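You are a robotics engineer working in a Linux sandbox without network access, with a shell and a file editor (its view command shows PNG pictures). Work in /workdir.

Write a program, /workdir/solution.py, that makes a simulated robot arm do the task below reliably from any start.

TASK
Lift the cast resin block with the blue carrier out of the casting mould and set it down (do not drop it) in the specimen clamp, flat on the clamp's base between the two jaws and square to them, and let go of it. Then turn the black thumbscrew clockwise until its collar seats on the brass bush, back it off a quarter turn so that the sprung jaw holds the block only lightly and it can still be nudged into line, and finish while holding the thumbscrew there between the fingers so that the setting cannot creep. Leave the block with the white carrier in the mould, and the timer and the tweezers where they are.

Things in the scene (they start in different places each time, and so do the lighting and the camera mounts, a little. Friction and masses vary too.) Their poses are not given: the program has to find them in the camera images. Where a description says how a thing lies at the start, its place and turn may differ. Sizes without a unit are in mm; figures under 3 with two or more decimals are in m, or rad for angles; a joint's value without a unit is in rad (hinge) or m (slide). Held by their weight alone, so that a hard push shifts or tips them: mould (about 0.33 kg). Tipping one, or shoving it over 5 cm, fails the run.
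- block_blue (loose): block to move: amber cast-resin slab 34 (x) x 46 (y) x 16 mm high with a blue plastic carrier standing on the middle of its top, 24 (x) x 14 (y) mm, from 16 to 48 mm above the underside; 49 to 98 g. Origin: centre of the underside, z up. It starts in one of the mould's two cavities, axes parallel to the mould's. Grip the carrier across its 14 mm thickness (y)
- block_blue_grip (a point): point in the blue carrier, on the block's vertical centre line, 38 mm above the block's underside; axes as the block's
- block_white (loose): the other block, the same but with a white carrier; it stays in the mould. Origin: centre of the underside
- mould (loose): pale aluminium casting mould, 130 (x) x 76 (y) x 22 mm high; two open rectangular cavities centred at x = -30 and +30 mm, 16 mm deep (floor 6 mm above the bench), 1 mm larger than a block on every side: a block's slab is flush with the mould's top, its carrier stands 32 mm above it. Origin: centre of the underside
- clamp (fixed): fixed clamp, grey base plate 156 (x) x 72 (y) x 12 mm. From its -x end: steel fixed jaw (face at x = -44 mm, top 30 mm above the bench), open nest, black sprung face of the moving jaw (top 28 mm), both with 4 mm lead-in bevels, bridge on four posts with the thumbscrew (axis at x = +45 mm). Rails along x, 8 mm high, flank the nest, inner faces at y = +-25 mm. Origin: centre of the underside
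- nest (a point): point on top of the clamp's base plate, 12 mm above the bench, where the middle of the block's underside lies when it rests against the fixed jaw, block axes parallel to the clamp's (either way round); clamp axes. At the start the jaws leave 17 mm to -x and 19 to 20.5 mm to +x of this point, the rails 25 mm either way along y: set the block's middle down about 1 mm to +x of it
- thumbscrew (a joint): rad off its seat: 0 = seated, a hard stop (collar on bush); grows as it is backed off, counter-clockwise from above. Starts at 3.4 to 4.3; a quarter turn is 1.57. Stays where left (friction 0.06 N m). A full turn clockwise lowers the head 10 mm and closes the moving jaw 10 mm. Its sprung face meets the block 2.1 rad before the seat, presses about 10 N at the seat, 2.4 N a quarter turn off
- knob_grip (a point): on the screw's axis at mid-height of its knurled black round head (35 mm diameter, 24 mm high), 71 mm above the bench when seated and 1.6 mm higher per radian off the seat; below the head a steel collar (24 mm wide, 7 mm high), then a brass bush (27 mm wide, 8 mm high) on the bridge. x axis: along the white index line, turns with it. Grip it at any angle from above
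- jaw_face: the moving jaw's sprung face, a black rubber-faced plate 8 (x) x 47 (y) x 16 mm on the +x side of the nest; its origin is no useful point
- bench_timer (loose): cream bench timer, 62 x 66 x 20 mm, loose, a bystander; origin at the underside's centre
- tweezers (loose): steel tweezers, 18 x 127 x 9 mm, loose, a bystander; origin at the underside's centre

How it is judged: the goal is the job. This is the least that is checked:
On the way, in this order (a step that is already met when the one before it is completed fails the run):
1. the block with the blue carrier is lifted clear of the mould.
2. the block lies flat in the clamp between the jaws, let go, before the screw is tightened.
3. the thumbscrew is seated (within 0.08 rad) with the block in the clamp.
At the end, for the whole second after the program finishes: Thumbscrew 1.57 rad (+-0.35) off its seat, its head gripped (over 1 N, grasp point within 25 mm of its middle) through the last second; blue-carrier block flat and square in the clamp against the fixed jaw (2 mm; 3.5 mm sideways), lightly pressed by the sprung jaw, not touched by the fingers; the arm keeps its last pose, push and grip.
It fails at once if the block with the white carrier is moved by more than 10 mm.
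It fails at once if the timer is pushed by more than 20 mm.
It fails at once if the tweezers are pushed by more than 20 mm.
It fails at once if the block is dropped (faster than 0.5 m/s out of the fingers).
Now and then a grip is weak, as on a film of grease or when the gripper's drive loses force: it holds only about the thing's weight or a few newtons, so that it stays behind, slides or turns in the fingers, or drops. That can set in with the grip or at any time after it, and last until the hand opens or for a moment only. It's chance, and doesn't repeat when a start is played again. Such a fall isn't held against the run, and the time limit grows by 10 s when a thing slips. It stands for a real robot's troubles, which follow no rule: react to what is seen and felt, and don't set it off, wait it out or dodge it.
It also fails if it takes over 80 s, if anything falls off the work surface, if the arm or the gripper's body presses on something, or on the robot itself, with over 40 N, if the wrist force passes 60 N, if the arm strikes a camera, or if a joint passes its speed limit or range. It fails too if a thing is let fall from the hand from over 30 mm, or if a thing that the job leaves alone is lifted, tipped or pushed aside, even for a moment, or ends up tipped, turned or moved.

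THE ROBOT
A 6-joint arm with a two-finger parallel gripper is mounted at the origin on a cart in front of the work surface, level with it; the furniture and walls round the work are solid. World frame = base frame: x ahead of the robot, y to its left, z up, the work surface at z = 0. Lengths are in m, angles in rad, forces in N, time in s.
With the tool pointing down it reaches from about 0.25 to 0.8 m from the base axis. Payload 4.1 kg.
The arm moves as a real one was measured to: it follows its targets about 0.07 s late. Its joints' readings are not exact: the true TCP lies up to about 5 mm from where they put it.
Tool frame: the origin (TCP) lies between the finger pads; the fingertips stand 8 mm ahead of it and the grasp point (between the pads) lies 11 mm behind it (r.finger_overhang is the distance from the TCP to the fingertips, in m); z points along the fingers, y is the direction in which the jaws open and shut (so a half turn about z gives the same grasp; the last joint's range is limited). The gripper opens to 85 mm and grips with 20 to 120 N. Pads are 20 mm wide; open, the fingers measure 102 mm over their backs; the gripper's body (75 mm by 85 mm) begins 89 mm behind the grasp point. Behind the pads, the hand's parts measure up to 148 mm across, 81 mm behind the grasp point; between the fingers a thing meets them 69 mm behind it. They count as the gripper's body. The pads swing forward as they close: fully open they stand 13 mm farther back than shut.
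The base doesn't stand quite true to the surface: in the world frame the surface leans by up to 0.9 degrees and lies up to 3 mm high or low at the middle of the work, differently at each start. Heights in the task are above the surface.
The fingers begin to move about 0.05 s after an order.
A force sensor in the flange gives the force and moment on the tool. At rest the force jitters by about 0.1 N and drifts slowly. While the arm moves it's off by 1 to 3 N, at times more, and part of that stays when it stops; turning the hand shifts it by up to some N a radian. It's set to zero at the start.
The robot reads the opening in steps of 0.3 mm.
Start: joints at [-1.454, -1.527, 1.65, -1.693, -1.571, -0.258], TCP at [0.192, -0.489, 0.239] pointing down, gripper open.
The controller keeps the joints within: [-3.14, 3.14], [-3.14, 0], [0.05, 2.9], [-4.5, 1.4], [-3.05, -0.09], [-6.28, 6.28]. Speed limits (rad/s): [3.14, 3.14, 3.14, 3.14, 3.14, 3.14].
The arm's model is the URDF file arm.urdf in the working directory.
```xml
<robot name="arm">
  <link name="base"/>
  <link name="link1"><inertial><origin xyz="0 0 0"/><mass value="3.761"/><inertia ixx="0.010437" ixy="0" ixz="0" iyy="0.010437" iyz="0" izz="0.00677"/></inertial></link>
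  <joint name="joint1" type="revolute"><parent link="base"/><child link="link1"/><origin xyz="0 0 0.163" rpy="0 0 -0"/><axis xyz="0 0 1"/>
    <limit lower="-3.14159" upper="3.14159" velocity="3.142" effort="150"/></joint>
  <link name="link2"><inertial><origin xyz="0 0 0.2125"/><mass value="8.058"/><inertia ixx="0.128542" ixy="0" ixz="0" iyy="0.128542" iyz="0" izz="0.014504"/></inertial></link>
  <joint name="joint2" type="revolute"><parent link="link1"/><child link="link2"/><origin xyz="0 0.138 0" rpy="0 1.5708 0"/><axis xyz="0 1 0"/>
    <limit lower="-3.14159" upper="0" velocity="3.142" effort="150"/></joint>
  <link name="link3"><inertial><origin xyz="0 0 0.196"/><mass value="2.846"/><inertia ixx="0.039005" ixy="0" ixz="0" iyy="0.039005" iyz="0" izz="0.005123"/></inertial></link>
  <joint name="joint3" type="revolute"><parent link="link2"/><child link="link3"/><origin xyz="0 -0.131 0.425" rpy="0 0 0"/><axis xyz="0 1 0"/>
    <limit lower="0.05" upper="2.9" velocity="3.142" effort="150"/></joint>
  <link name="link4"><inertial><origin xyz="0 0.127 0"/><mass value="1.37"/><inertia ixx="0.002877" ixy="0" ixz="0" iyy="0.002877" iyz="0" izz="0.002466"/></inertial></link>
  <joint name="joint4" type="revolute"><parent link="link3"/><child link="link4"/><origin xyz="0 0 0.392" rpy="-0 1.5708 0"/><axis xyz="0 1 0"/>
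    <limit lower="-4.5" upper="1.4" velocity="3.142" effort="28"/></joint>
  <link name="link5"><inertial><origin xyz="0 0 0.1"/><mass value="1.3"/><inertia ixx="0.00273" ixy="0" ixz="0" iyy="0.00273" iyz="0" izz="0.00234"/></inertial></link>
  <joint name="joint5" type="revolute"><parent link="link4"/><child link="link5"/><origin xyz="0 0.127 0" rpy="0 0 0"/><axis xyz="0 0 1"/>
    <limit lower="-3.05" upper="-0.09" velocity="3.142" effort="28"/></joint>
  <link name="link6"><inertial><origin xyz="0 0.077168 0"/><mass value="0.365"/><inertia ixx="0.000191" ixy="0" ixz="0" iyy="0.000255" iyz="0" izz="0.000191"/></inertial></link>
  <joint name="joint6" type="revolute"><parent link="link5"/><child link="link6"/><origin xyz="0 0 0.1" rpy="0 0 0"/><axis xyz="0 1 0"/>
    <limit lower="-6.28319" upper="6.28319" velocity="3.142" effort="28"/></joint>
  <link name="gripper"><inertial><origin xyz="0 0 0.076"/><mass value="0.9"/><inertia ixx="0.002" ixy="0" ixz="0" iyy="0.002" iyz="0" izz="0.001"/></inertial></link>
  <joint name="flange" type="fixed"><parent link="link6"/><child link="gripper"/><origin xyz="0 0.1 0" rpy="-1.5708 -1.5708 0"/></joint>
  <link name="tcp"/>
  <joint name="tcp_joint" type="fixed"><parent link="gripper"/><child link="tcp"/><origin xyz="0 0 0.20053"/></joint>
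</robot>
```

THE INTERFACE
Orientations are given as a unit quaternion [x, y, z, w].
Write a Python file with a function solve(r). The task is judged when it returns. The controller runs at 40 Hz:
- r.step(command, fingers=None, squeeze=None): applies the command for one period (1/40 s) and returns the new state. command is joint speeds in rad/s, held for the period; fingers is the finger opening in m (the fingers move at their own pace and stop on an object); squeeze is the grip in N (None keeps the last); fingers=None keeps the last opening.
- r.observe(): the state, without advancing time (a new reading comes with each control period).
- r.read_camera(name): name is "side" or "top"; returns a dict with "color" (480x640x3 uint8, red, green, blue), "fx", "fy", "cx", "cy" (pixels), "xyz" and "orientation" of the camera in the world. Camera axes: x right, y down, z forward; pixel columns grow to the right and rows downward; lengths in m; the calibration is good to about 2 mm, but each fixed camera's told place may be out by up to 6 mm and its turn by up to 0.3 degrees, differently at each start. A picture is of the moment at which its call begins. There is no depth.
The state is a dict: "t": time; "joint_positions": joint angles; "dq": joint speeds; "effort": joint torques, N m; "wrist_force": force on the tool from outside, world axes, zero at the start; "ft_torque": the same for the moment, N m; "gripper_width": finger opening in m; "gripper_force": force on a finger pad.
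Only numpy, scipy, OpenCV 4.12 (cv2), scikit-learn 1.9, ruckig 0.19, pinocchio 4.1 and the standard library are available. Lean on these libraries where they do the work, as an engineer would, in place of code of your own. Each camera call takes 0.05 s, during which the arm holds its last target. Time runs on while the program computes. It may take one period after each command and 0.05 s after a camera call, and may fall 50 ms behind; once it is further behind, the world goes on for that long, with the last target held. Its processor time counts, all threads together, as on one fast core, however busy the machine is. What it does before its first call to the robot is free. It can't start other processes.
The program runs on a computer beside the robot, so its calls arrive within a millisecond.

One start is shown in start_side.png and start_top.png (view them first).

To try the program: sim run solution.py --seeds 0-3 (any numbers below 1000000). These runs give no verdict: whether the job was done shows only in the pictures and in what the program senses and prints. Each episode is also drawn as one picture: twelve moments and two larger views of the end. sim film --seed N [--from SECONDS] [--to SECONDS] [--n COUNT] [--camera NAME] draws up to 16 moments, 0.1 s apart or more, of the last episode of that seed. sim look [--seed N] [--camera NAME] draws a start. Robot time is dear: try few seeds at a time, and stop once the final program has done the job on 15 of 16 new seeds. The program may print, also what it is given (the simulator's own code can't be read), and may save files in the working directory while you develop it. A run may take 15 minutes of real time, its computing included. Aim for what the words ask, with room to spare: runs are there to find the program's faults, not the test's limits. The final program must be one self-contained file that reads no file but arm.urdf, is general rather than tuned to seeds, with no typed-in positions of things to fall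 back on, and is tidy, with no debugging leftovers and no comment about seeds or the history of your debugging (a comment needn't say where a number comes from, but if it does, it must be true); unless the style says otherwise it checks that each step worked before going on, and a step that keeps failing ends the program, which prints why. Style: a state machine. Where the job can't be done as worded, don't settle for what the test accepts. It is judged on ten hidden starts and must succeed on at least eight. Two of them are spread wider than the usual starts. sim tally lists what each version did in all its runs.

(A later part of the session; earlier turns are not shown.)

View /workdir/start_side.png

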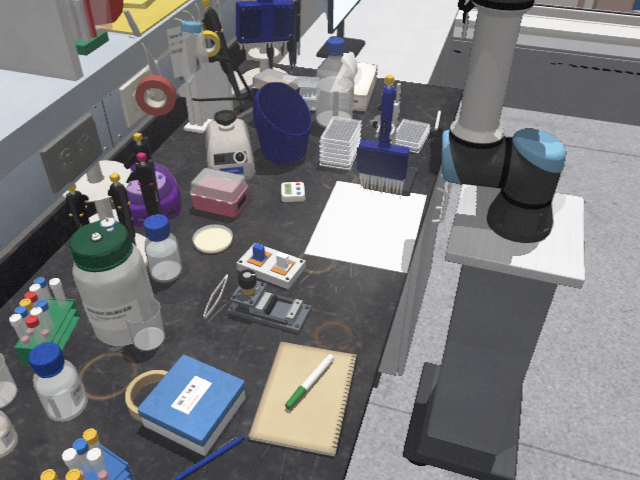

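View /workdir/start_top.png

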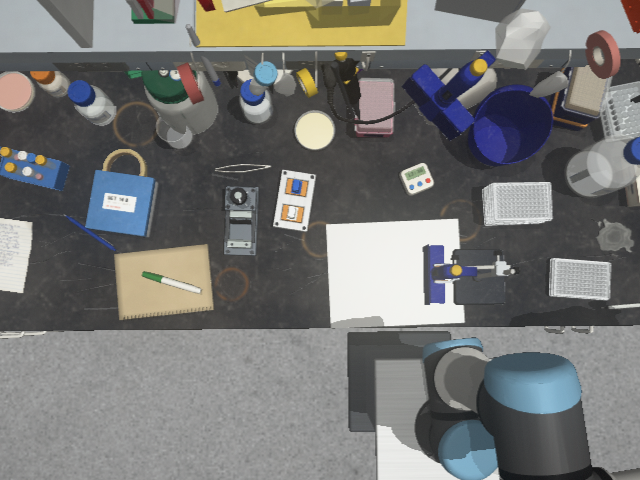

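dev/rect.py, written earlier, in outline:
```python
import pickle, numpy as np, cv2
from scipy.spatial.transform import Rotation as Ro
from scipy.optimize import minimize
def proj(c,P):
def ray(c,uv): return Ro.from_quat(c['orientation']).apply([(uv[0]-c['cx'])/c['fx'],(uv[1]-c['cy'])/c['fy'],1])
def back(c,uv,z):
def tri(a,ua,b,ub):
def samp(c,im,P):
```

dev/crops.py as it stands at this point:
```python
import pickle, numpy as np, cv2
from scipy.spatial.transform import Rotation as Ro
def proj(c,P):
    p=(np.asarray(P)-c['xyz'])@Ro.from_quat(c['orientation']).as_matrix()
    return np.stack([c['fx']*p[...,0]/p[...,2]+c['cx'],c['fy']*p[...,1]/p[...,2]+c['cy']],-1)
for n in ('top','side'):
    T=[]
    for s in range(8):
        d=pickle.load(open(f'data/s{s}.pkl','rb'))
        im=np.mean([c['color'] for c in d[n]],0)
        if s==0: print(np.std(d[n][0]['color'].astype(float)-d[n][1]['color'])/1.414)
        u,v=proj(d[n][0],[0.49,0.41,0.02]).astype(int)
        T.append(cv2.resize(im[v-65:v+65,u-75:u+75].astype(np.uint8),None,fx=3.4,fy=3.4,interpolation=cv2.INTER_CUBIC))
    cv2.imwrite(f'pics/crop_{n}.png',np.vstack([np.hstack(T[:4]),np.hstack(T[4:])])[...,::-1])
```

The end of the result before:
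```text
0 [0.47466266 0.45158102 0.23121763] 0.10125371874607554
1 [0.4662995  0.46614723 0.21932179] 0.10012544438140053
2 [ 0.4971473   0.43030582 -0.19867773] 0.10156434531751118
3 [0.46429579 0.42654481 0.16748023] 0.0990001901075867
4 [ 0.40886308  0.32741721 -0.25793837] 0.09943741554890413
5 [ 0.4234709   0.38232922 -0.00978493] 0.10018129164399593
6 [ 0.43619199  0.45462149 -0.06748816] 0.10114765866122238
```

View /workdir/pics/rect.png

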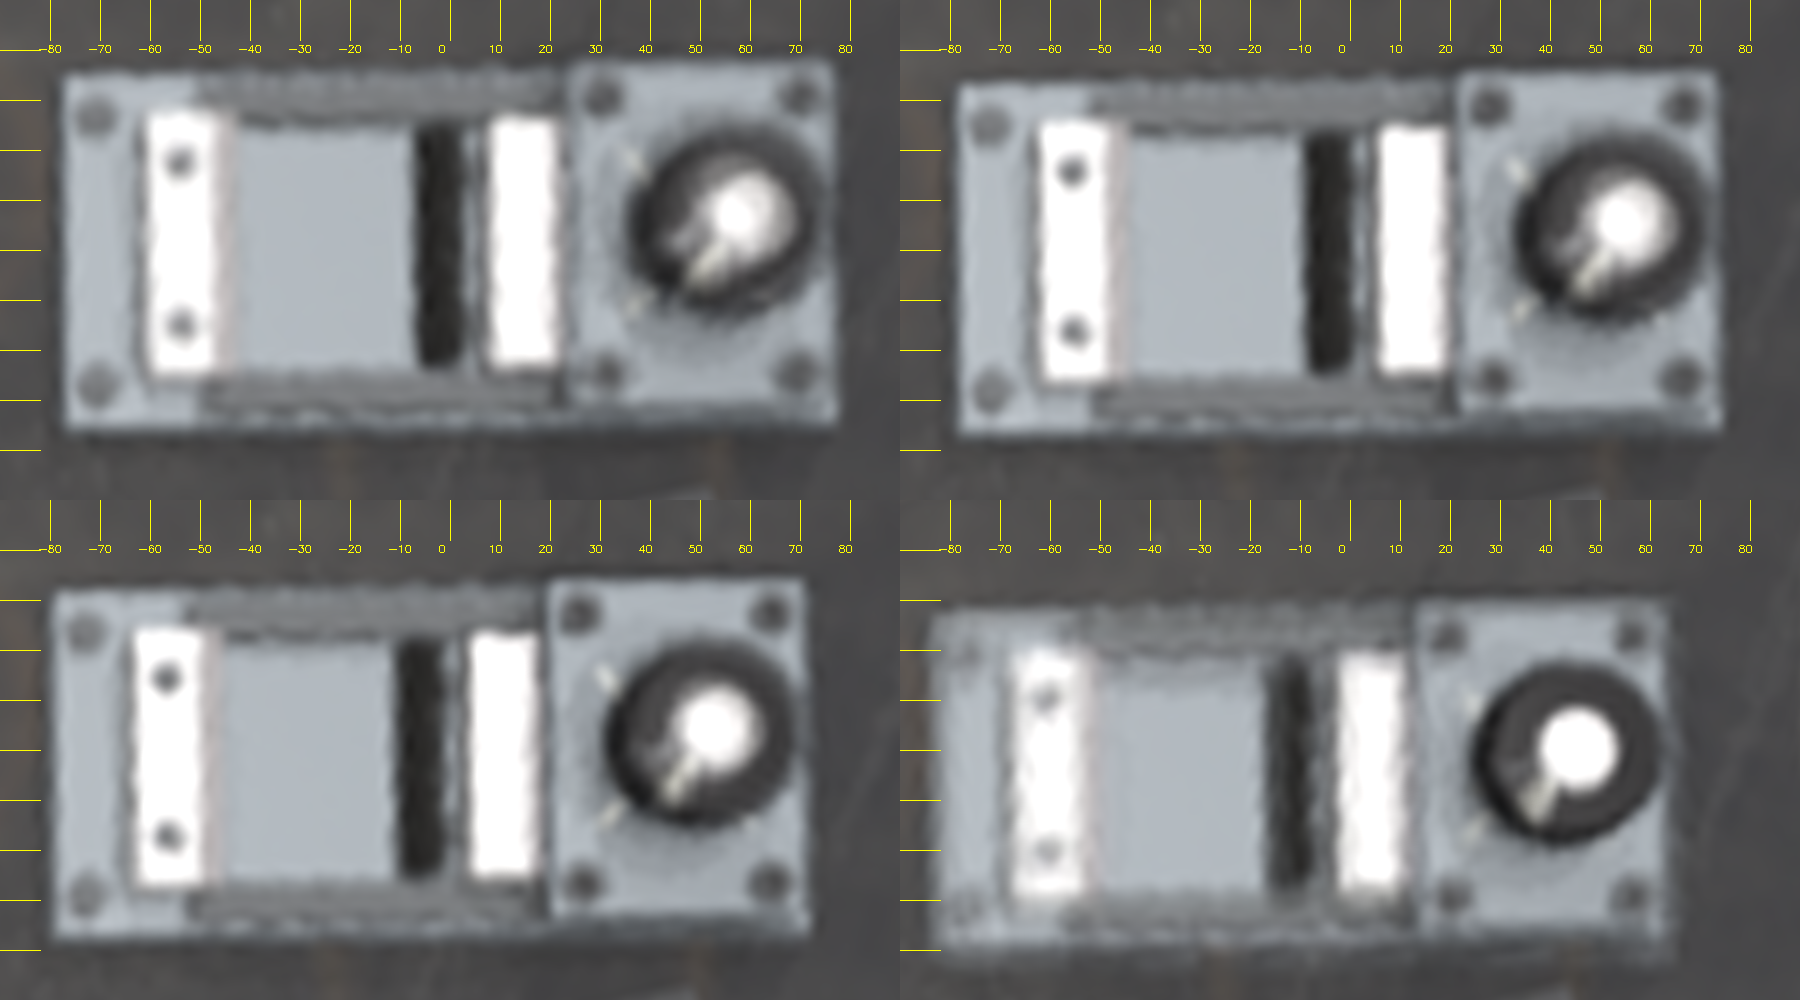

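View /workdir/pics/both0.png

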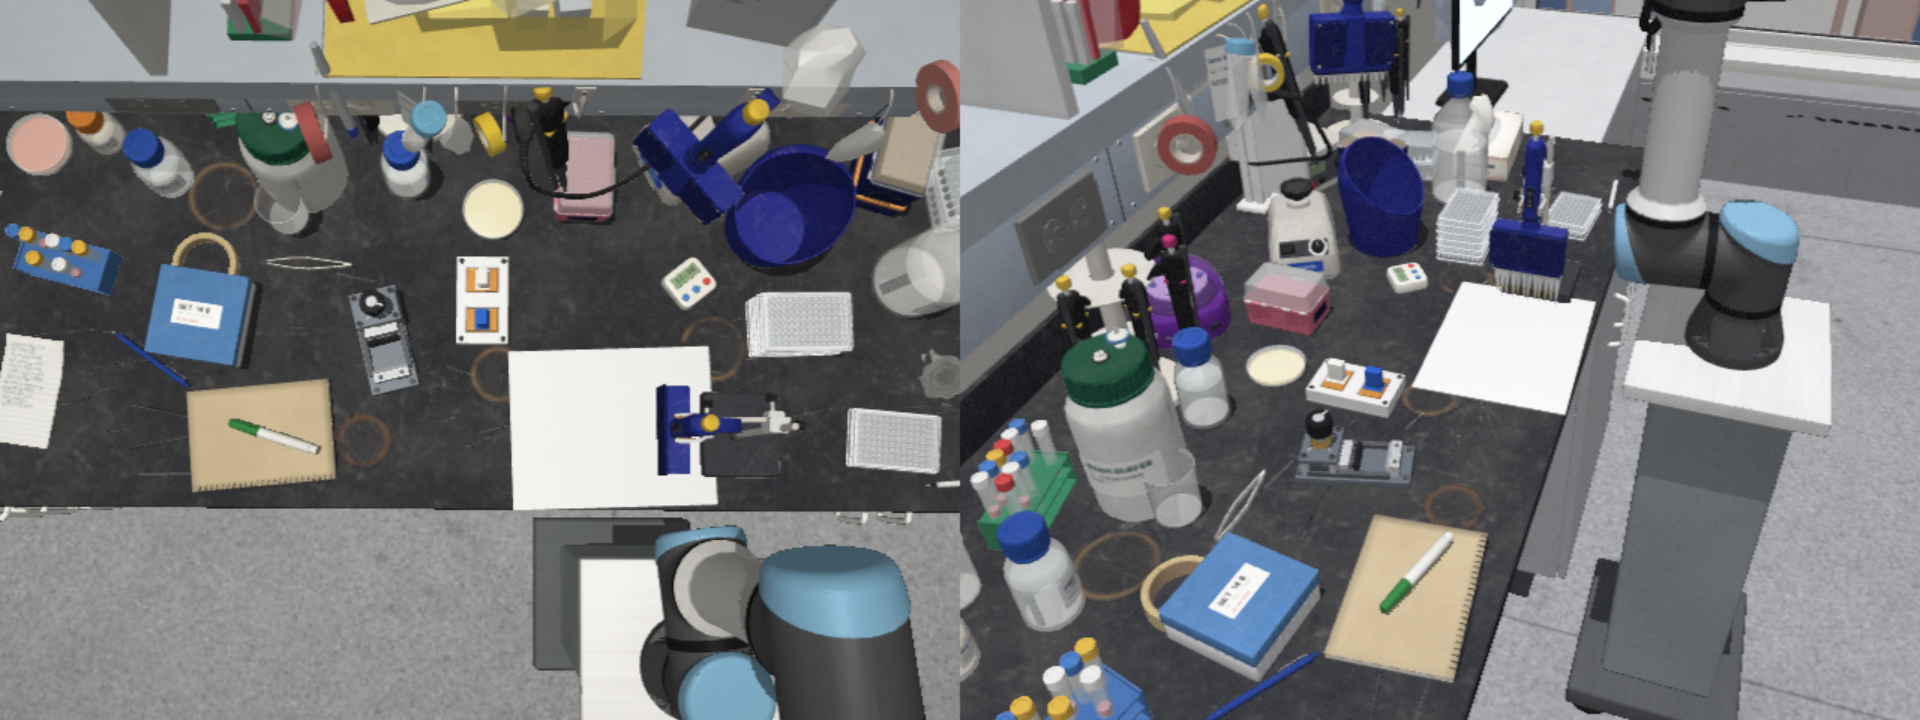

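```bash
cd /workdir; cat > dev/p1_vision.py <<'E'
"""Move the blue-carrier block from the mould to the clamp and set the thumbscrew.

Things are found by fitting box-and-cylinder models to the camera pictures. The
arm is then tied to the pictures by touching the (fixed) thumbscrew, so that all
later work is done in one frame: the top camera's, with the bench at z = 0.
The job itself is the state machine in class Job. Units are m, rad, N and s,
except in the part lists of the models, which are in mm.
"""
from collections import Counter, namedtuple

import cv2
import numpy as np
import pinocchio as pin
import ruckig
from scipy.ndimage import maximum_filter
from scipy.spatial.transform import Rotation

MM = 0.001
DT = 1 / 40
UP = np.array([0.0, 0.0, 1.0])

SCREW_X = 45 * MM                               # screw axis, clamp frame
SCREW_LEAD = 10 * MM / (2 * np.pi)              # per radian
KNOB_TOP = 83 * MM                              # when seated
KNOB_WIDTH = 35 * MM
SCREW_START = 3.85                              # middle of the starting range
QUARTER_TURN = np.pi / 2
NEST = np.array([-27, 0, 12]) * MM              # clamp frame
CAVITY = np.array([30, 0, 6]) * MM              # mould frame, +x towards the blue block
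CARRIER_WIDTH = 14 * MM
CARRIER_TOP = 48 * MM


# ------------------------------------------------------------------ geometry

def pose(xyz=(0, 0, 0), yaw=0.0):
    return pin.SE3(pin.exp3(UP * yaw), np.array(xyz, float))


def turned(rotvec):
    return pin.SE3(pin.exp3(np.array(rotvec, float)), np.zeros(3))


def apply(frame, points):
    return np.asarray(points) @ frame.rotation.T + frame.translation


def yaw_of(frame):
    return np.arctan2(frame.rotation[1, 0], frame.rotation[0, 0])


def tilt_of(frame):
    return np.arccos(np.clip(frame.rotation[2, 2], -1, 1))


def wrap(angle, period=2 * np.pi):
    return (angle + period / 2) % period - period / 2


# -------------------------------------------------------------------- models

# shade: rough brightness from above, 0 to 1; hue: +1 amber, -1 blue, 0 colourless
Part = namedtuple("Part", "frame half round shade hue")
CORNERS = np.array([(x, y, z) for x in (-1, 1) for y in (-1, 1) for z in (-1, 1)])


def box(frame, x, y, z, shade, hue=0):
    spans = np.array([x, y, z], float) * MM
    return Part(frame * pose(spans.mean(1)), np.ptp(spans, axis=1) / 2, False, shade, hue)


def disc(frame, x, y, radius, z, shade, hue=0):
    return box(frame, (x - radius, x + radius), (y - radius, y + radius), z, shade, hue)._replace(round=True)


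def block_parts(frame, blue=True):
    shade, hue = (0.45, -1) if blue else (0.9, 0)
    return [box(frame, (-17, 17), (-23, 23), (0, 16), 0.6, 1),
            box(frame, (-14, 14), (-11, 11), (16, 17), shade, hue),
            box(frame, (-12, 12), (-7, 7), (16, 48), shade, hue)]


def mould_parts(frame):
    """The mould with the white-carrier block in it."""
    parts = [box(frame, (-48, 48), (-24, 24), (0, 6), 0.4)]
    parts += [box(frame, x, (-24, 24), (0, 22), 0.9) for x in ((-65, -48), (-12, 12), (48, 65))]
    for s in (-1, 1):
        parts.append(box(frame, (-65, 65), (24 * s, 38 * s), (0, 22), 0.9))
        parts += [disc(frame, x, 31 * s, 3.5, (22, 22.4), 0.25) for x in (-58, 58)]
    return parts + block_parts(frame * pose(CAVITY * [-1, 1, 1]), blue=False)


def knob_frame(clamp, screw):
    """Middle of the head's top face, x along the index line."""
    return clamp * pose([SCREW_X, 0, KNOB_TOP + SCREW_LEAD * screw], screw)


def clamp_parts(frame, screw):
    jaw = -10 + (screw - 2.1) * SCREW_LEAD / MM
    knob = knob_frame(frame, screw)
    parts = [box(frame, (-78, 78), (-36, 36), (0, 12), 0.5),
             box(frame, (-62, -48), (-25, 25), (12, 30), 0.85),
             box(frame, (-48, -44), (-25, 25), (12, 27), 0.7),
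             box(frame, (jaw, jaw + 8), (-23.5, 23.5), (12, 28), 0.1),
             box(frame, (jaw + 14, jaw + 27), (-24.5, 24.5), (12, 30), 0.85),
             box(frame, (19, 71), (-34, 34), (37, 44), 0.5),
             disc(frame, 45, 0, 13.5, (44, 52), 0.6, 1),
             disc(knob, 0, 0, 12, (-31, -24), 0.7),
             disc(knob, 0, 0, 17.5, (-24, 0), 0.15),
             disc(knob, 0, 0, 8, (0, 0.6), 0.85),
             box(knob, (8, 17.5), (-1.3, 1.3), (0, 0.6), 0.5)]
    for s in (-1, 1):
        parts += [box(frame, (-51, 60), (25 * s, 33 * s), (12, 20), 0.38),
                  disc(frame, -71, 27 * s, 4, (12, 14), 0.33),
                  disc(frame, -55, 16 * s, 2.5, (30, 30.5), 0.35)]
        for x in (26, 64):
            parts += [disc(frame, x, 27 * s, 4, (44, 46), 0.3), disc(frame, x, 27 * s, 5, (12, 37), 0.7)]
    return parts


# -------------------------------------------------------------------- vision

class View:
    """One camera picture with its projection."""

    def __init__(self, shot, shift=0.0):
        self.rgb = shot["color"].astype(np.float32)
        self.grey = self.rgb.mean(2)
        warmth = self.rgb[..., 0] - self.rgb[..., 2]
        self.hue = np.sign(warmth) * np.clip((np.abs(warmth) - 25) / 75, 0, 1)
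        self.eye = np.array(shot["xyz"]) + shift
        self.axes = Rotation.from_quat(shot["orientation"]).as_matrix()
        self.focal = np.array([shot["fx"], shot["fy"]])
        self.centre = np.array([shot["cx"], shot["cy"]])

    def project(self, points):
        local = (points - self.eye) @ self.axes
        return local[..., :2] / local[..., 2:] * self.focal + self.centre

    def rays(self, pixels):
        return ((pixels - self.centre) / self.focal) @ self.axes[:, :2].T + self.axes[:, 2]

    def at_height(self, pixels, z):
        rays = self.rays(pixels)
        return self.eye + rays * (z - self.eye[2]) / rays[..., 2:]

    def sample(self, points):
        """Brightness at a 2-D array of points."""
        return cv2.remap(self.grey, self.project(points).astype(np.float32), None, cv2.INTER_LINEAR)


class Window:
    """The piece of a view around some parts, into which models are ray-cast."""

    def __init__(self, view, parts, margin, fine=3):
        pixels = view.project(np.vstack([apply(p.frame, CORNERS * p.half) for p in parts]))
        limit = np.array(view.grey.shape[::-1])
        self.low = np.clip(pixels.min(0) - margin, 0, limit - 2).astype(int)
        high = np.clip(pixels.max(0) + margin + 1, self.low + 2, limit).astype(int)
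        self.view, self.fine, self.size = view, fine, high - self.low
        self.crop = np.s_[self.low[1]:high[1], self.low[0]:high[0]]
        grid = np.dstack(np.meshgrid(*(np.arange(n * fine) for n in self.size)))
        self.rays = np.moveaxis(view.rays((grid + 0.5) / fine - 0.5 + self.low), 2, 0).astype(np.float32)

    def cast(self, parts, depth=None):
        """Per ray, the face that it meets (3 per part, -1 for none) and how far off."""
        faces = np.full(self.rays.shape[1:], -1)
        depth = np.full(faces.shape, np.inf, np.float32) if depth is None else depth.copy()
        for i, part in enumerate(parts):
            pixels = (self.view.project(apply(part.frame, CORNERS * part.half)) - self.low + 0.5) * self.fine
            (u0, v0), (u1, v1) = np.maximum([pixels.min(0), pixels.max(0) + 1], 0).astype(int)
            spot = np.s_[v0:v1, u0:u1]
            if faces[spot].size:
                distance, face = self._meet(part, self.rays[:, v0:v1, u0:u1])
                nearer = distance < depth[spot]
                np.copyto(depth[spot], distance, where=nearer)
                np.copyto(faces[spot], 3 * i + face, where=nearer)
        return faces, depth

    def _meet(self, part, rays):
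        to_unit = (part.frame.rotation / part.half).T
        o = (to_unit @ (self.view.eye - part.frame.translation)).astype(np.float32)[:, None, None]
        d = np.tensordot(to_unit.astype(np.float32), rays, 1)
        with np.errstate(divide="ignore", invalid="ignore"):
            middle, reach = -o / d, 1 / np.abs(d)
            if part.round:
                square = d[0] ** 2 + d[1] ** 2
                middle[:2] = -(o[0] * d[0] + o[1] * d[1]) / square
                reach[:2] = np.sqrt(square - (o[0] * d[1] - o[1] * d[0]) ** 2) / square
            entries = middle - reach
            entry = entries.max(0)
            face = (entries[1] > entries[0]) + 2 * (entries[2] == entry)
            return np.where(entry < (middle + reach).min(0), entry, np.inf), np.minimum(face, 2)

    def shrink(self, image):
        return soften(cv2.resize(image.astype(np.float32), tuple(self.size), interpolation=cv2.INTER_AREA), 0.8)

    def seen(self, image):
        return soften(image[self.crop], 0.7)


def soften(image, sigma):
    return cv2.GaussianBlur(image, (0, 0), sigma)


def refine(residual, x, steps, scale):
    """One robust Gauss-Newton step, with differences wide enough for a rasterised model."""
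    error = residual(x)
    slopes = np.array([residual(x + step) - residual(x - step) for step in np.diag(steps)]) / 2
    weighted = slopes / (1 + (error / scale) ** 2)
    move = np.linalg.solve(weighted @ slopes.T + 0.05 * scale ** 2 * np.eye(len(x)), -weighted @ error)
    return x + np.clip(move, -5, 5) * steps


def fit_shape(view, build, x, steps, rounds=6):
    """Fit the model build(x) to the picture, each face taking the colour that is seen on it."""
    x = np.array(x, float)
    window = Window(view, build(x), margin=6)
    raw, seen = view.rgb[window.crop], window.seen(view.rgb)

    def face_means(image, faces, count):
        fine = cv2.resize(image, faces.shape[::-1]).reshape(-1, 3)
        labels = faces.ravel() % count
        area = np.maximum(np.bincount(labels, minlength=count), 1)
        return np.stack([np.bincount(labels, channel, count) / area for channel in fine.T], 1)

    for _ in range(rounds):
        parts = build(x)
        faces, _ = window.cast(parts)
        near = window.shrink(faces >= 0) > 0.02
        outside = np.float32(~near)[..., None]
        backdrop = soften(raw * outside, 2.5) / (soften(outside, 2.5)[..., None] + 1e-9)
        palette = np.zeros((3 * len(parts) + 1, 4), np.float32)   # colour, share of backdrop
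        palette[-1, 3] = 1

        def difference(faces):
            drawn = window.shrink(palette.take(faces, axis=0))
            return seen - drawn[..., :3] - drawn[..., 3:] * backdrop

        for _ in range(3):
            palette[:-1, :3] += face_means(difference(faces), faces, len(palette))[:-1]
        x = refine(lambda x: difference(window.cast(build(x))[0])[near].ravel(), x, steps, scale=25)
    return x


def best_placing(view, parts, placings):
    """The placing (x, y, yaw) at which a model's shades best match the picture, and the correlation."""
    first = pose([*placings[0, :2], 0], placings[0, 2])
    placed = [part._replace(frame=first * part.frame) for part in parts]
    window = Window(view, placed, margin=3, fine=1)
    faces, depth = window.cast(placed)
    hit = faces >= 0
    points = apply(first.inverse(), view.eye + (window.rays[:, hit] * depth[hit]).T)[::3]
    shades = np.array([part.shade for part in parts])[faces[hit] // 3][::3]
    shades = (shades - shades.mean()) / shades.std()
    seen = view.sample(np.array([apply(pose([x, y, 0], yaw), points) for x, y, yaw in placings]))
    scores = seen @ shades / len(shades) / (seen.std(1) + 1)
    return placings[scores.argmax()], scores.max()


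def search(view, parts, landmark, spots):
    """Try a model in every turn, with its landmark on each of the spots; None if nothing matches."""
    found = []
    for spot in spots:
        if 0.2 < np.hypot(*spot[:2]) < 0.85:
            placings = [[*(spot - apply(pose(yaw=yaw), landmark))[:2], yaw]
                        for yaw in np.radians(np.arange(-180, 180, 3))]
            found.append(best_placing(view, parts, np.array(placings)))
    placing, score = max(found, key=lambda f: f[1], default=(None, 0))
    DBG('search', np.round(sorted([f[1] for f in found])[-3:], 2))
    return placing if score > 0.5 else None


def blue_spots(view):
    """Pixel centres of the blue patches that are small enough to be the carrier."""
    _, _, stats, centres = cv2.connectedComponentsWithStats(np.uint8(view.hue < -0.6))
    area = stats[:, cv2.CC_STAT_AREA]
    return centres[(area > 25) & (area < 400)]


def find_mould(top):
    def build(x):
        frame = pose([x[0], x[1], 0], x[2])
        return mould_parts(frame) + block_parts(frame * pose(CAVITY))

    landmark = CAVITY + 35 * MM * UP
    x = search(top, build([0, 0, 0]), landmark, top.at_height(blue_spots(top), landmark[2]))
    if x is None:
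        return None
    x = fit_shape(top, build, x, [0.7 * MM, 0.7 * MM, 0.012])
    return pose([x[0], x[1], 0], x[2])


def find_clamp(top):
    """Search from every spot that looks like the knob: a bright cap within a dark ring."""
    landmark = knob_frame(pose(), SCREW_START).translation
    radius = np.hypot(*np.mgrid[-10:11, -10:11]) * (top.eye[2] - landmark[2]) / top.focal[0]
    cap, ring = radius < 7 * MM, (radius > 10 * MM) & (radius < 16 * MM)
    contrast = cv2.filter2D(np.log(top.grey + 20), -1, cap / cap.sum() - ring / ring.sum())
    peaks = np.argwhere(contrast == maximum_filter(contrast, 15))
    peaks = peaks[np.argsort(-contrast[tuple(peaks.T)])[:12], ::-1]
    x = search(top, clamp_parts(pose(), SCREW_START), landmark, top.at_height(peaks, landmark[2]))
    if x is None:
        return None, None
    screw = read_screw(top, pose([x[0], x[1], 0], x[2]), SCREW_START) or SCREW_START
    x = fit_shape(top, lambda x: clamp_parts(pose([x[0], x[1], 0], x[2]), screw), x, [0.7 * MM, 0.7 * MM, 0.012])
    clamp = pose([x[0], x[1], 0], x[2])
    return clamp, read_screw(top, clamp, screw) or screw


def side_camera_shift(side, clamp, screw):
    """The correction to the side camera's place that makes it agree with the top camera on the clamp."""
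    x, y, yaw = *clamp.translation[:2], yaw_of(clamp)
    span = np.arange(-30, 31, 2.5) * MM
    start, _ = best_placing(side, clamp_parts(pose(), screw), np.array([(x + a, y + b, yaw) for a in span for b in span]))
    seen = fit_shape(side, lambda p: clamp_parts(pose([*p, 0], yaw), screw), start[:2], [0.7 * MM, MM], rounds=4)
    return np.array([x - seen[0], y - seen[1], 0])


def read_screw(view, clamp, guess):
    """The screw's angle, within half a turn of the guess, from its index line; None if that is not clear."""
    knob = knob_frame(clamp, guess)
    angles = np.radians(np.arange(-180, 180, 3))
    spokes = np.stack([np.cos(angles), np.sin(angles), 0 * angles], 1)
    ring = view.sample(apply(knob, spokes * np.array([12, 13, 14])[:, None, None] * MM)).min(0)
    ring -= np.median(ring)
    away = wrap(angles - angles[ring.argmax()])
    line = np.abs(away) < 0.45
    DBG('ring', ring.max(), ring[~line].max())
    if ring.max() < max(12, 1.5 * ring[~line].max()):
        return None
    return guess + angles[ring.argmax()] + np.average(away, weights=line * np.maximum(ring - ring.max() / 3, 0))
E
cat > dev/tv.py <<'E'
import pickle,time,sys
DBG=print
exec(open('dev/p1_vision.py').read())
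def overlay(v,parts,k=6,size=(90,100)):
    w=Window(v,parts,6,fine=k); f,_=w.cast(parts)
    im=cv2.resize(v.rgb[w.crop],f.shape[::-1],interpolation=cv2.INTER_CUBIC).clip(0,255).astype(np.uint8)
    e=(f!=np.roll(f,1,0))|(f!=np.roll(f,1,1)); im[e]=im[e]//2+np.uint8([127,0,0])
    o=np.zeros((size[0]*k,size[1]*k,3),np.uint8); im=im[:o.shape[0],:o.shape[1]]; o[:im.shape[0],:im.shape[1]]=im; return o
if __name__=='__main__':
  T=[]
  for s in range(8):
    d=pickle.load(open(f'data/s{s}.pkl','rb')); t=time.process_time()
    top=View(d['top'][0]); side=View(d['side'][0])
    m=find_mould(top); t1=time.process_time(); c,sc=find_clamp(top); t2=time.process_time(); sh=side_camera_shift(side,c,sc); t3=time.process_time()
    side=View(d['side'][0],sh)
    x=fit_shape(side,lambda x: clamp_parts(pose([x[0],x[1],0],x[2]),sc),[*c.translation[:2],yaw_of(c)],[.0007,.001,.012])
    b=lambda x: mould_parts(pose([x[0],x[1],0],x[2]))+block_parts(pose([x[0],x[1],0],x[2])*pose(CAVITY))
    y=fit_shape(side,b,[*m.translation[:2],yaw_of(m)],[.0007,.001,.012])
    print('==',s,m.translation.round(4),round(yaw_of(m),3),c.translation.round(4),round(yaw_of(c),3),round(sc,2),read_screw(side,c,sc),(sh*1e3).round(1),'dyaw',round(x[2]-yaw_of(c),4),'dm',((y-[*m.translation[:2],yaw_of(m)])*1e3).round(1),np.diff([t,t1,t2,t3]).round(2))
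    if s in(1,4): T.append(np.hstack([overlay(top,clamp_parts(c,sc),size=(90,70)),overlay(top,mould_parts(m)+block_parts(m*pose(CAVITY)),size=(90,60)),overlay(side,clamp_parts(c,sc)),overlay(side,b(y),size=(90,90))]))
  cv2.imwrite('pics/ov.png',np.vstack(T)[...,::-1])
E
python3 dev/tv.py; cd dev; python3 -c "
from rect import *
d=pickle.load(open('../data/s0.pkl','rb'));a,b=d['top'][0],d['side'][0]
for n,u,v in [('pip',(711,423),(576,123)),('pip2',(757,108),(395,-40)),('green',(275,130),(145,360)),('bottle',(401,148),(231,340)),('tape',(312,130),(226,143)),('bot2',(960,225),(501,80)),('blkpip',(543,95),(303,10)),('cyl',(428,118),(280,45))]: print(n,tri(a,np.array(u)/1.5,b,np.array(v)/1.5))"
```

View /workdir/pics/ov.png

```text
search [0.25 0.28 0.67]
search [0.33 0.4  0.75]
ring 142.80208 5.4973946
ring 141.91179 4.4352226
ring 125.06706 3.8118477
== 0 [0.5332 0.3055 0.    ] 3.137 [0.4743 0.4521 0.    ] 0.238 4.2 4.170752870101753 [ 9.  -6.8  0. ] dyaw 0.0044 dm [-0.9  3.2  7.9] [0.21 0.29 0.47]
search [0.33 0.46 0.7 ]
search [0.31 0.34 0.73]
ring 132.09637 3.1686249
ring 135.3164 3.1054688
ring 119.11328 3.7018242
== 1 [0.3873 0.3438 0.    ] -0.133 [0.4664 0.4658 0.    ] 0.222 3.99 3.994372136534726 [-2.4  7.7  0. ] dyaw 0.0033 dm [ 0.  -1.7  6.4] [0.2  0.27 0.43]
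search [0.26 0.47 0.71]
search [0.28 0.35 0.72]
ring 136.00357 8.735348
ring 137.93164 6.50716
ring 135.80045 4.5738907
== 2 [0.4317 0.3128 0.    ] -0.18 [0.4963 0.4311 0.    ] -0.212 4.28 4.2859135436042575 [ 0.3 -8.2  0. ] dyaw 0.0003 dm [ 0.4  2.7 -3. ] [0.33 0.29 0.46]
search [0.3  0.4  0.46]
search [0.28 0.33 0.72]
ring 132.03548 13.186516
ring 125.95459 12.819504
pip (array([0.335, 0.044, 0.339]), array([0.333, 0.044, 0.339]))
pip2 (array([0.626, 0.041, 0.545]), array([0.604, 0.034, 0.539]))
green (array([0.724, 0.577, 0.215]), array([0.727, 0.579, 0.217]))
bottle (array([0.728, 0.419, 0.13 ]), array([0.722, 0.416, 0.128]))
tape (array([0.631, 0.481, 0.47 ]), array([0.625, 0.478, 0.467]))
bot2 (array([ 0.589, -0.297,  0.246]), array([ 0.552, -0.307,  0.241]))
blkpip (array([0.643, 0.245, 0.535]), array([0.64 , 0.244, 0.534]))
cyl (array([0.62 , 0.357, 0.534]), array([0.614, 0.354, 0.532]))
Traceback (most recent call last):
  File "/workdir/dev/tv.py", line 18, in <module>
    y=fit_shape(side,b,[*m.translation[:2],yaw_of(m)],[.0007,.001,.012])
                         ^^^^^^^^^^^^^
AttributeError: 'NoneType' object has no attribute 'translation'
```

```text
The path /workdir/pics/ov.png does not exist. Please provide a valid path.
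```

```bash
cd /workdir; python3 - <<'E'
s=open('dev/p1_vision.py').read()
s=s.replace('''    def sample(self, points):
        """Brightness at a 2-D array of points."""
        return cv2.remap(self.grey, self''','''    def sample(self, image, points):
        """An image's values at a 2-D array of points."""
        return cv2.remap(image, self''')
a=s.index('    shades = np.array([part.shade'); b=s.index('    return placings[scores')
s=s[:a]+'''    model = np.array([(part.shade, part.hue / 2) for part in parts])[faces[hit] // 3][::3]
    points = np.array([apply(pose([x, y, 0], yaw), points) for x, y, yaw in placings])
    seen = view.sample(np.dstack([view.grey / 255, view.hue / 2]), points)
    model, seen = (model - model.mean(0)).ravel(), (seen - seen.mean(1, keepdims=True)).reshape(len(seen), -1)
    scores = seen @ model / (np.linalg.norm(seen, axis=1) * np.linalg.norm(model) + 1e-6)
'''+s[b:]
s=s.replace("view.sample(apply(knob","view.sample(view.grey, apply(knob").replace("a model's shades best match","a model best matches")
s=s.replace('''            found.append(best_placing(view, parts, np.array(placings)))
''','''            rough, _ = best_placing(view, parts, np.array(placings))
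            found.append(best_placing(view, parts, rough + NEIGHBOURS * [2.5 * MM, 2.5 * MM, 0.04]))
''')
s=s.replace('''CORNERS = np.array([(x, y, z) for x in (-1, 1) for y in (-1, 1) for z in (-1, 1)])''','''CORNERS = np.array(list(product((-1, 1), repeat=3)))
NEIGHBOURS = np.array(list(product((-1, 0, 1), repeat=3)))''').replace("namedtuple\n\nimport cv2","namedtuple\nfrom itertools import product\n\nimport cv2")
open('dev/p1_vision.py','w').write(s)
E
python3 dev/tv.py | grep -v ring
```

View /workdir/pics/ov.png

```text
search [0.25 0.26 0.86]
search [0.21 0.32 0.76]
== 0 [0.5333 0.3055 0.    ] 3.134 [0.4742 0.4521 0.    ] 0.238 4.21 4.17106358644621 [ 8.9 -6.8  0. ] dyaw 0.0045 dm [-1.1  3.2 10.8] [0.34 0.49 0.54]
search [0.25 0.4  0.84]
search [0.21 0.27 0.79]
== 1 [0.3873 0.3438 0.    ] -0.133 [0.4664 0.4658 0.    ] 0.222 3.99 3.994372136534726 [-2.4  7.7  0. ] dyaw 0.0033 dm [ 0.  -1.7  6.3] [0.37 0.41 0.48]
search [0.25 0.46 0.83]
search [0.24 0.27 0.73]
== 2 [0.4318 0.3128 0.    ] -0.18 [0.4963 0.4311 0.    ] -0.212 4.28 4.2859135436042575 [ 0.3 -8.2  0. ] dyaw 0.0003 dm [ 0.4  2.7 -2.9] [0.37 0.32 0.47]
search [0.27 0.27 0.81]
search [0.28 0.28 0.77]
== 3 [0.4982 0.3106 0.    ] -3.126 [0.4654 0.427  0.    ] 0.177 3.87 3.9853668111029563 [-1.8 -2.1  0. ] dyaw -0.0187 dm [ -0.6  -1.6 -12.3] [0.23 0.36 0.47]
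search [0.26 0.41 0.83]
search [0.28 0.3  0.8 ]
== 4 [0.5389 0.1786 0.    ] -0.085 [0.4084 0.3266 0.    ] -0.245 4.16 4.196162985630143 [-5.6 -1.   0. ] dyaw 0.0153 dm [ 0.1  2.7 18.1] [0.27 0.37 0.48]
search [0.28 0.43 0.83]
search [0.22 0.25 0.8 ]
== 5 [0.5388 0.2168 0.    ] -0.011 [0.4234 0.3824 0.    ] -0.009 3.47 3.549573394522525 [-1.2 -1.1  0. ] dyaw 0.0013 dm [0.  2.9 2. ] [0.45 0.31 0.49]
search [0.26 0.46 0.8 ]
search [0.25 0.26 0.78]
== 6 [0.4522 0.33   0.    ] -0.066 [0.4354 0.4547 0.    ] -0.06 3.95 3.993719909204823 [-1.7 -1.7  0. ] dyaw -0.0062 dm [-0.9  0.2 -1.8] [0.32 0.33 0.51]
search [0.27 0.39 0.85]
search [0.25 0.26 0.78]
== 7 [0.5089 0.3335 0.    ] -0.039 [0.3796 0.436  0.    ] 0.107 3.77 3.921129185807732 [ 0.1 -0.5  0. ] dyaw -0.0064 dm [-0.6 -0.2 -0.2] [0.22 0.35 0.5 ]
```

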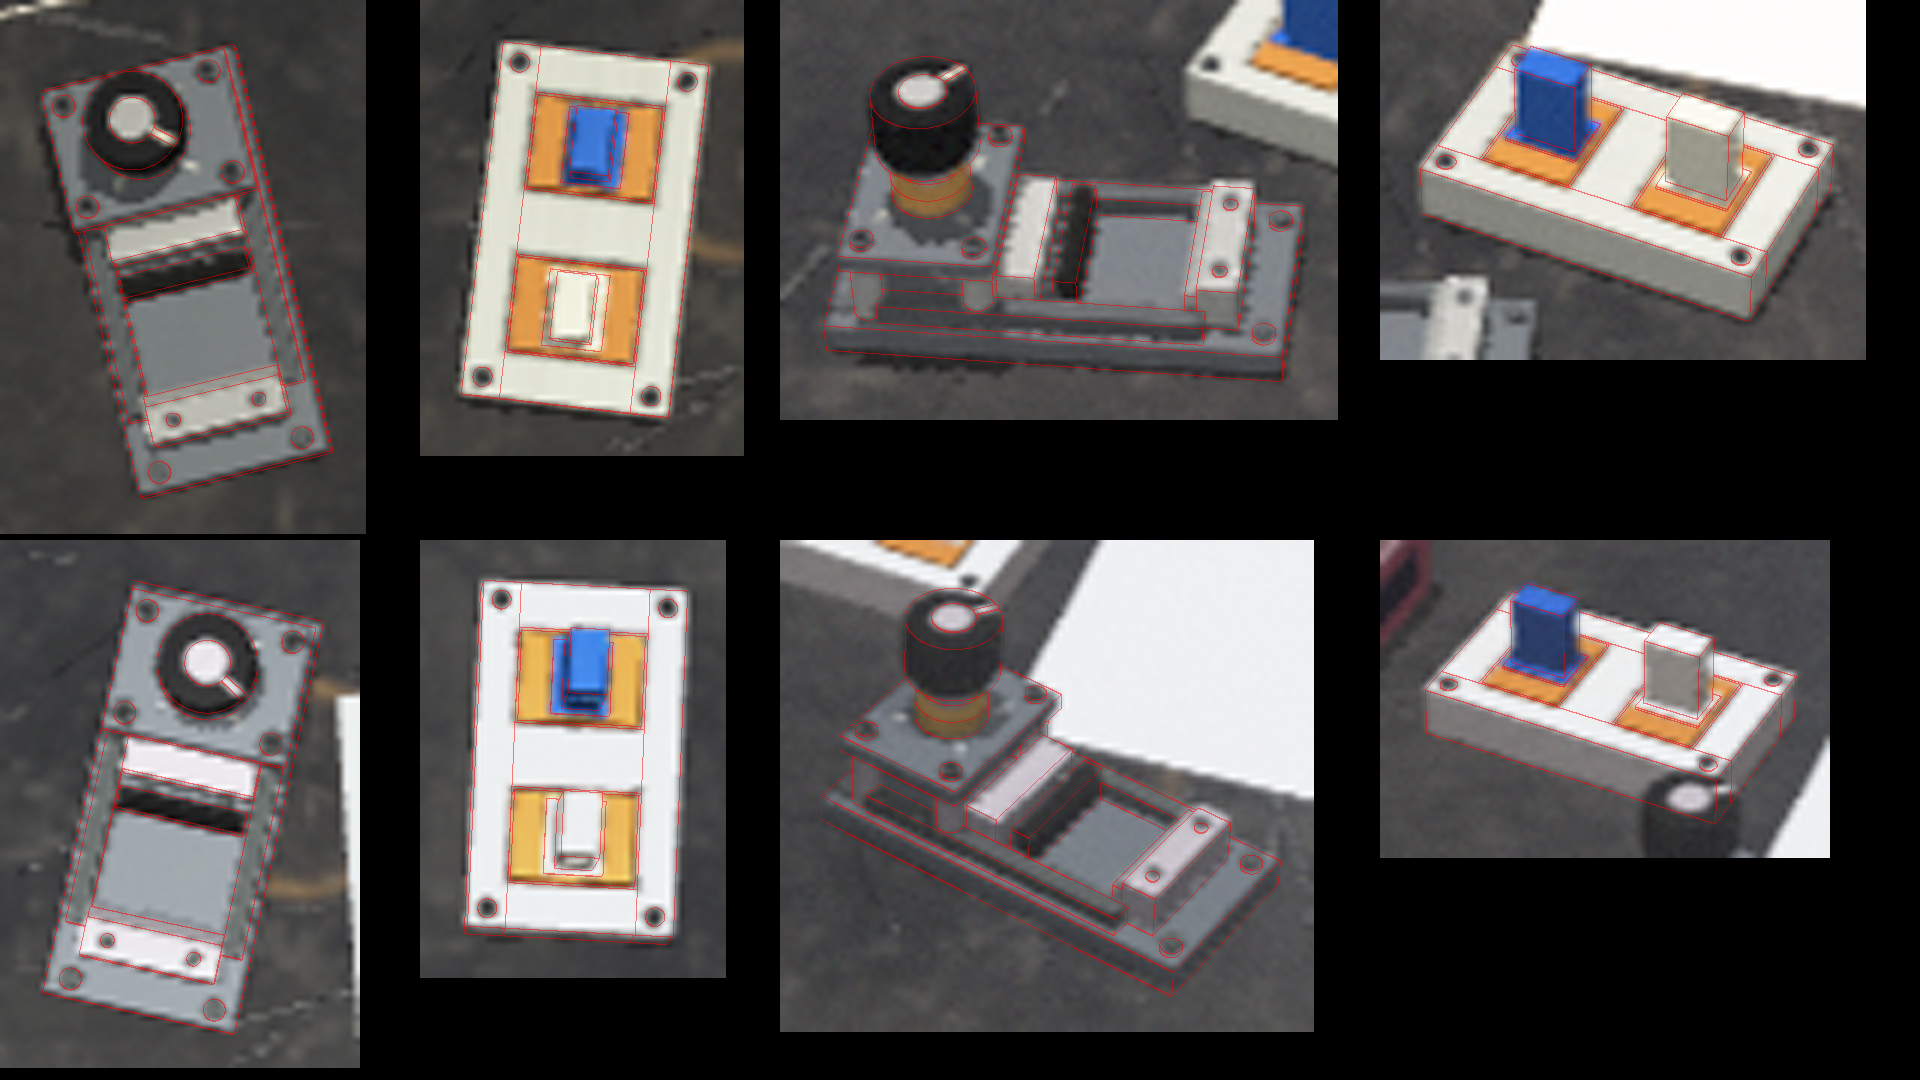

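```bash
cd /workdir; cat > dev/p2_arm.py <<'E'


# ----------------------------------------------------------------------- arm

HAND_DOWN = pin.SE3(np.diag([1.0, -1.0, -1.0]), np.zeros(3))


def hand_frame(goal):
    """A goal is (x, y, z, yaw, lean about x, lean about y); its frame is at the TCP, z up the hand, y across the jaws."""
    return pose(goal[:3]) * turned([goal[4], goal[5], 0]) * pose(yaw=goal[3])


class Arm:
    """Cartesian motion and force readings on top of the joint-speed interface."""

    def __init__(self, r):
        self.model = pin.buildModelFromUrdf("arm.urdf")
        self.data = self.model.createData()
        self.tcp = self.model.getFrameId("tcp")
        self.r = r
        self.state = r.observe()
        self.q = np.array(self.state["joint_positions"])
        start = self.forward(self.q)
        self.goal = np.array([*start.translation, yaw_of(start), 0, 0])
        self.offset = np.zeros(3)               # from the pictures' frame to the joint readings'
        self.zero = np.zeros(6)
        self.fingers, self.squeeze = 0.085, 20

    def forward(self, q):
        pin.framesForwardKinematics(self.model, self.data, q)
        return self.data.oMf[self.tcp].copy()

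    @property
    def position(self):
        return self.forward(np.array(self.state["joint_positions"])).translation - self.offset

    @property
    def wrench(self):
        return np.r_[self.state["wrist_force"], self.state["ft_torque"]] - self.zero

    @property
    def width(self):
        return self.state["gripper_width"]

    def step(self):
        """Send the present goal for one period."""
        target = pose(self.offset) * hand_frame(self.goal) * HAND_DOWN
        q = self.q.copy()
        for _ in range(2):
            error = pin.log6(self.forward(q).actInv(target)).vector
            jacobian = pin.computeFrameJacobian(self.model, self.data, q, self.tcp)
            q += jacobian.T @ np.linalg.solve(jacobian @ jacobian.T + 1e-6 * np.eye(6), error)
        speeds = (q - self.q) / DT
        speeds /= max(1, np.abs(speeds).max() / 2.5)
        self.q += speeds * DT
        self.state = self.r.step(speeds, fingers=self.fingers, squeeze=self.squeeze)

    def rest(self, seconds):
        """Stand still; returns the mean wrench."""
        readings = []
        for _ in range(round(seconds / DT)):
            self.step()
            readings.append(self.wrench)
        return np.mean(readings, 0)

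    def tare(self):
        self.rest(0.15)
        self.zero = self.zero + self.rest(0.1)

    def move(self, goal, speed=0.25, spin=2.0, stop=None):
        """Move in a straight line; returns False if stop() ended the move."""
        for self.goal in profile(self.goal, goal, [speed] * 3 + [spin, 0.8, 0.8], [1.0] * 3 + [6, 3, 3]):
            self.step()
            if stop and stop():
                return False
        return True

    def swing(self, bearing, yaw):
        """Go up, then round the base over the bench's clutter."""
        x, y, z, hand = self.goal[:4]
        polar = np.array([np.hypot(x, y), np.arctan2(y, x), z, hand - np.arctan2(y, x)])
        raised = [SWING_RADIUS, polar[1], SWING_HEIGHT, polar[3]]
        for start, end in ((polar, raised), (raised, [SWING_RADIUS, bearing, SWING_HEIGHT, yaw - bearing])):
            for radius, angle, z, hand in profile(start, end, [0.4, 1.4, 0.4, 2], [1.2, 2.5, 1.2, 5]):
                self.goal = np.array([radius * np.cos(angle), radius * np.sin(angle), z, hand + angle, 0, 0])
                self.step()


def profile(start, end, speeds, accelerations):
    """The points, one per period, of a jerk-limited straight move."""
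    request, path = ruckig.InputParameter(len(start)), ruckig.Trajectory(len(start))
    request.current_position, request.target_position = [0.0] * len(start), np.round(np.subtract(end, start), 6).tolist()
    request.max_velocity, request.max_acceleration = speeds, accelerations
    request.max_jerk = [10 * a for a in accelerations]
    request.synchronization = ruckig.Synchronization.Phase
    ruckig.Ruckig(len(start)).calculate(request, path)
    return [np.add(start, path.at_time(min(t, path.duration))[0]) for t in np.arange(DT, path.duration + DT, DT)]
E
cat > dev/wrap.py <<'E'

import pickle as _pk, sys as _sys, traceback as _tb
_L={'s':[],'cam':[],'msg':[]}
_T=[0]
def DBG(*a):
    _L['msg'].append((_T[0],a)); print('   %.2f'%_T[0],*[np.round(x,4) if isinstance(x,(np.ndarray,float,np.floating)) else x for x in a])
class _R:
    def __init__(s,r): s.r=r; s.finger_overhang=r.finger_overhang
    def observe(s): return s.r.observe()
    def read_camera(s,n):
        c=s.r.read_camera(n); _L['cam'].append((_T[0],n,c)); return c
    def step(s,c,fingers=None,squeeze=None):
        st=s.r.step(c,fingers=fingers,squeeze=squeeze); a=_sys._getframe(1).f_locals['self']; _T[0]=st['t']
        _L['s'].append(dict(st,goal=a.goal.copy(),offset=a.offset.copy(),zero=a.zero.copy(),fingers=fingers,squeeze=squeeze,pos=a.position,qc=a.q.copy())); return st
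_solve=solve
def solve(r):
    np.set_printoptions(suppress=True,linewidth=200)
    try: _solve(_R(r))
    except Exception: print(_tb.format_exc())
    finally:
        tag='%06d'%int(abs([c for t,n,c in _L['cam'] if n=='top'][0]['xyz'][0]*1e7)%1e6)
        _pk.dump(_L,open('/workdir/data/log_%s.pkl'%tag,'wb')); print('log',tag)
E
cat > dev/exp1.py <<'E'
SWING_RADIUS,SWING_HEIGHT=0.41,0.42
def solve(r):
    a=Arm(r); top=View(r.read_camera('top')); r.read_camera('side'); c,sc=find_clamp(top); k=knob_frame(c,sc).translation
    DBG(a.goal,k,sc)
    a.fingers=0
    a.swing(np.arctan2(k[1],k[0]),0)
    a.move([k[0],k[1],k[2]+.022,0,0,0],.4); a.tare(); r.read_camera('side'); r.read_camera('top')
    a.move([k[0],k[1],k[2]-.01,0,0,0],.008,stop=lambda:a.wrench[2]>4); DBG('touch',a.goal,a.position,a.wrench)
    a.rest(.4); DBG(a.position,a.wrench); z=a.position[2]
    a.move([k[0],k[1],z+.004,0,0,0],.004); a.fingers=.065; a.rest(.7)
    for yaw in (0,np.pi/2):
        a.move([*a.goal[:2],z-.024,yaw,0,0]); a.tare()
        for i in range(110):
            a.fingers=max(.02,a.fingers-.02*DT)
            ax=hand_frame(a.goal).rotation[:,1]; f=a.wrench[:3]@ax
            a.goal[:3]+=ax*np.clip(f*.0005,-.02,.02)*DT; a.step()
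        DBG('centre',a.position-k,a.width,a.wrench); r.read_camera('side')
        a.fingers=.06; a.rest(.4)
    a.move([*a.goal[:2],z+.01,np.pi/2,0,0]); a.tare()
    for y in (2.5,3.5,2.5,1.5,.5,-.5):
        a.move([*a.goal[:3],y,0,0]); a.rest(.15); DBG(y,a.q[5],a.rest(.15))
E
cat dev/p1_vision.py dev/p2_arm.py dev/exp1.py dev/wrap.py > dev/run.py; time sim run dev/run.py --seeds 0; python3 -c "import matplotlib"
```

```text
seed 0: ran (26.67 s, 0.34 s of it while the program computed)
  peaks (forces smoothed over 0.04 s; joint_speed as a share of its limit): {'wrist_N': 21.55, 'joint_speed': 0.63}
  printed:
       0.00 search [0.21 0.32 0.76]
       0.00 ring 161.0143 4.5983
       0.00 ring 142.1614 4.5781
       0.00 [ 0.1922 -0.4885  0.2391 -1.196   0.      0.    ] [0.518  0.4628 0.0897] 4.2052
       6.27 touch [ 0.518   0.4628  0.1019 -0.      0.      0.    ] [0.5181 0.4628 0.1026] [-1.0206 -0.7905  4.8442 -0.1357  0.338   0.0053]
       6.67 [0.5181 0.4629 0.1026] [-1.6156 -1.0734  6.3589 -0.3081  0.5705  0.004 ]
       12.04 centre [ 0.0001  0.0033 -0.0102] 0.0336 [-3.0394  0.1509  8.4532 -0.0009  0.9452 -0.0064]
       16.72 centre [-0.0034  0.0033 -0.0103] 0.0339 [-0.0722  1.1921  6.6261  0.323   0.0247  0.0435]
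       19.12 2.5 -1.9585 [ 5.6692 -1.324  -0.1308 -0.0336 -0.1966 -0.0092]
       20.37 3.5 -2.9585 [ 8.8645  3.5497  0.0361  0.1292 -0.2993 -0.0651]
       21.62 2.5 -1.9585 [ 5.2126 -0.4932  0.1187 -0.0084 -0.1757 -0.0202]
       22.87 1.5 -0.9585 [ 0.1543 -0.3662 -0.2297 -0.0109 -0.0028 -0.0005]
       24.12 0.5 0.0415 [-2.2573  4.7964 -0.3375  0.159   0.0766 -0.0352]
       25.37 -0.5 1.0415 [ 0.5564  9.2768 -0.291   0.3189 -0.0106 -0.081 ]
    log 830806
seed 0 drawn, picture: /workdir/pics/film_9_0.png
1 run

real	0m43.229s
user	0m0.032s
sys	0m0.012s
Traceback (most recent call last):
  File "<string>", line 1, in <module>
    import matplotlib
ModuleNotFoundError: No module named 'matplotlib'
```

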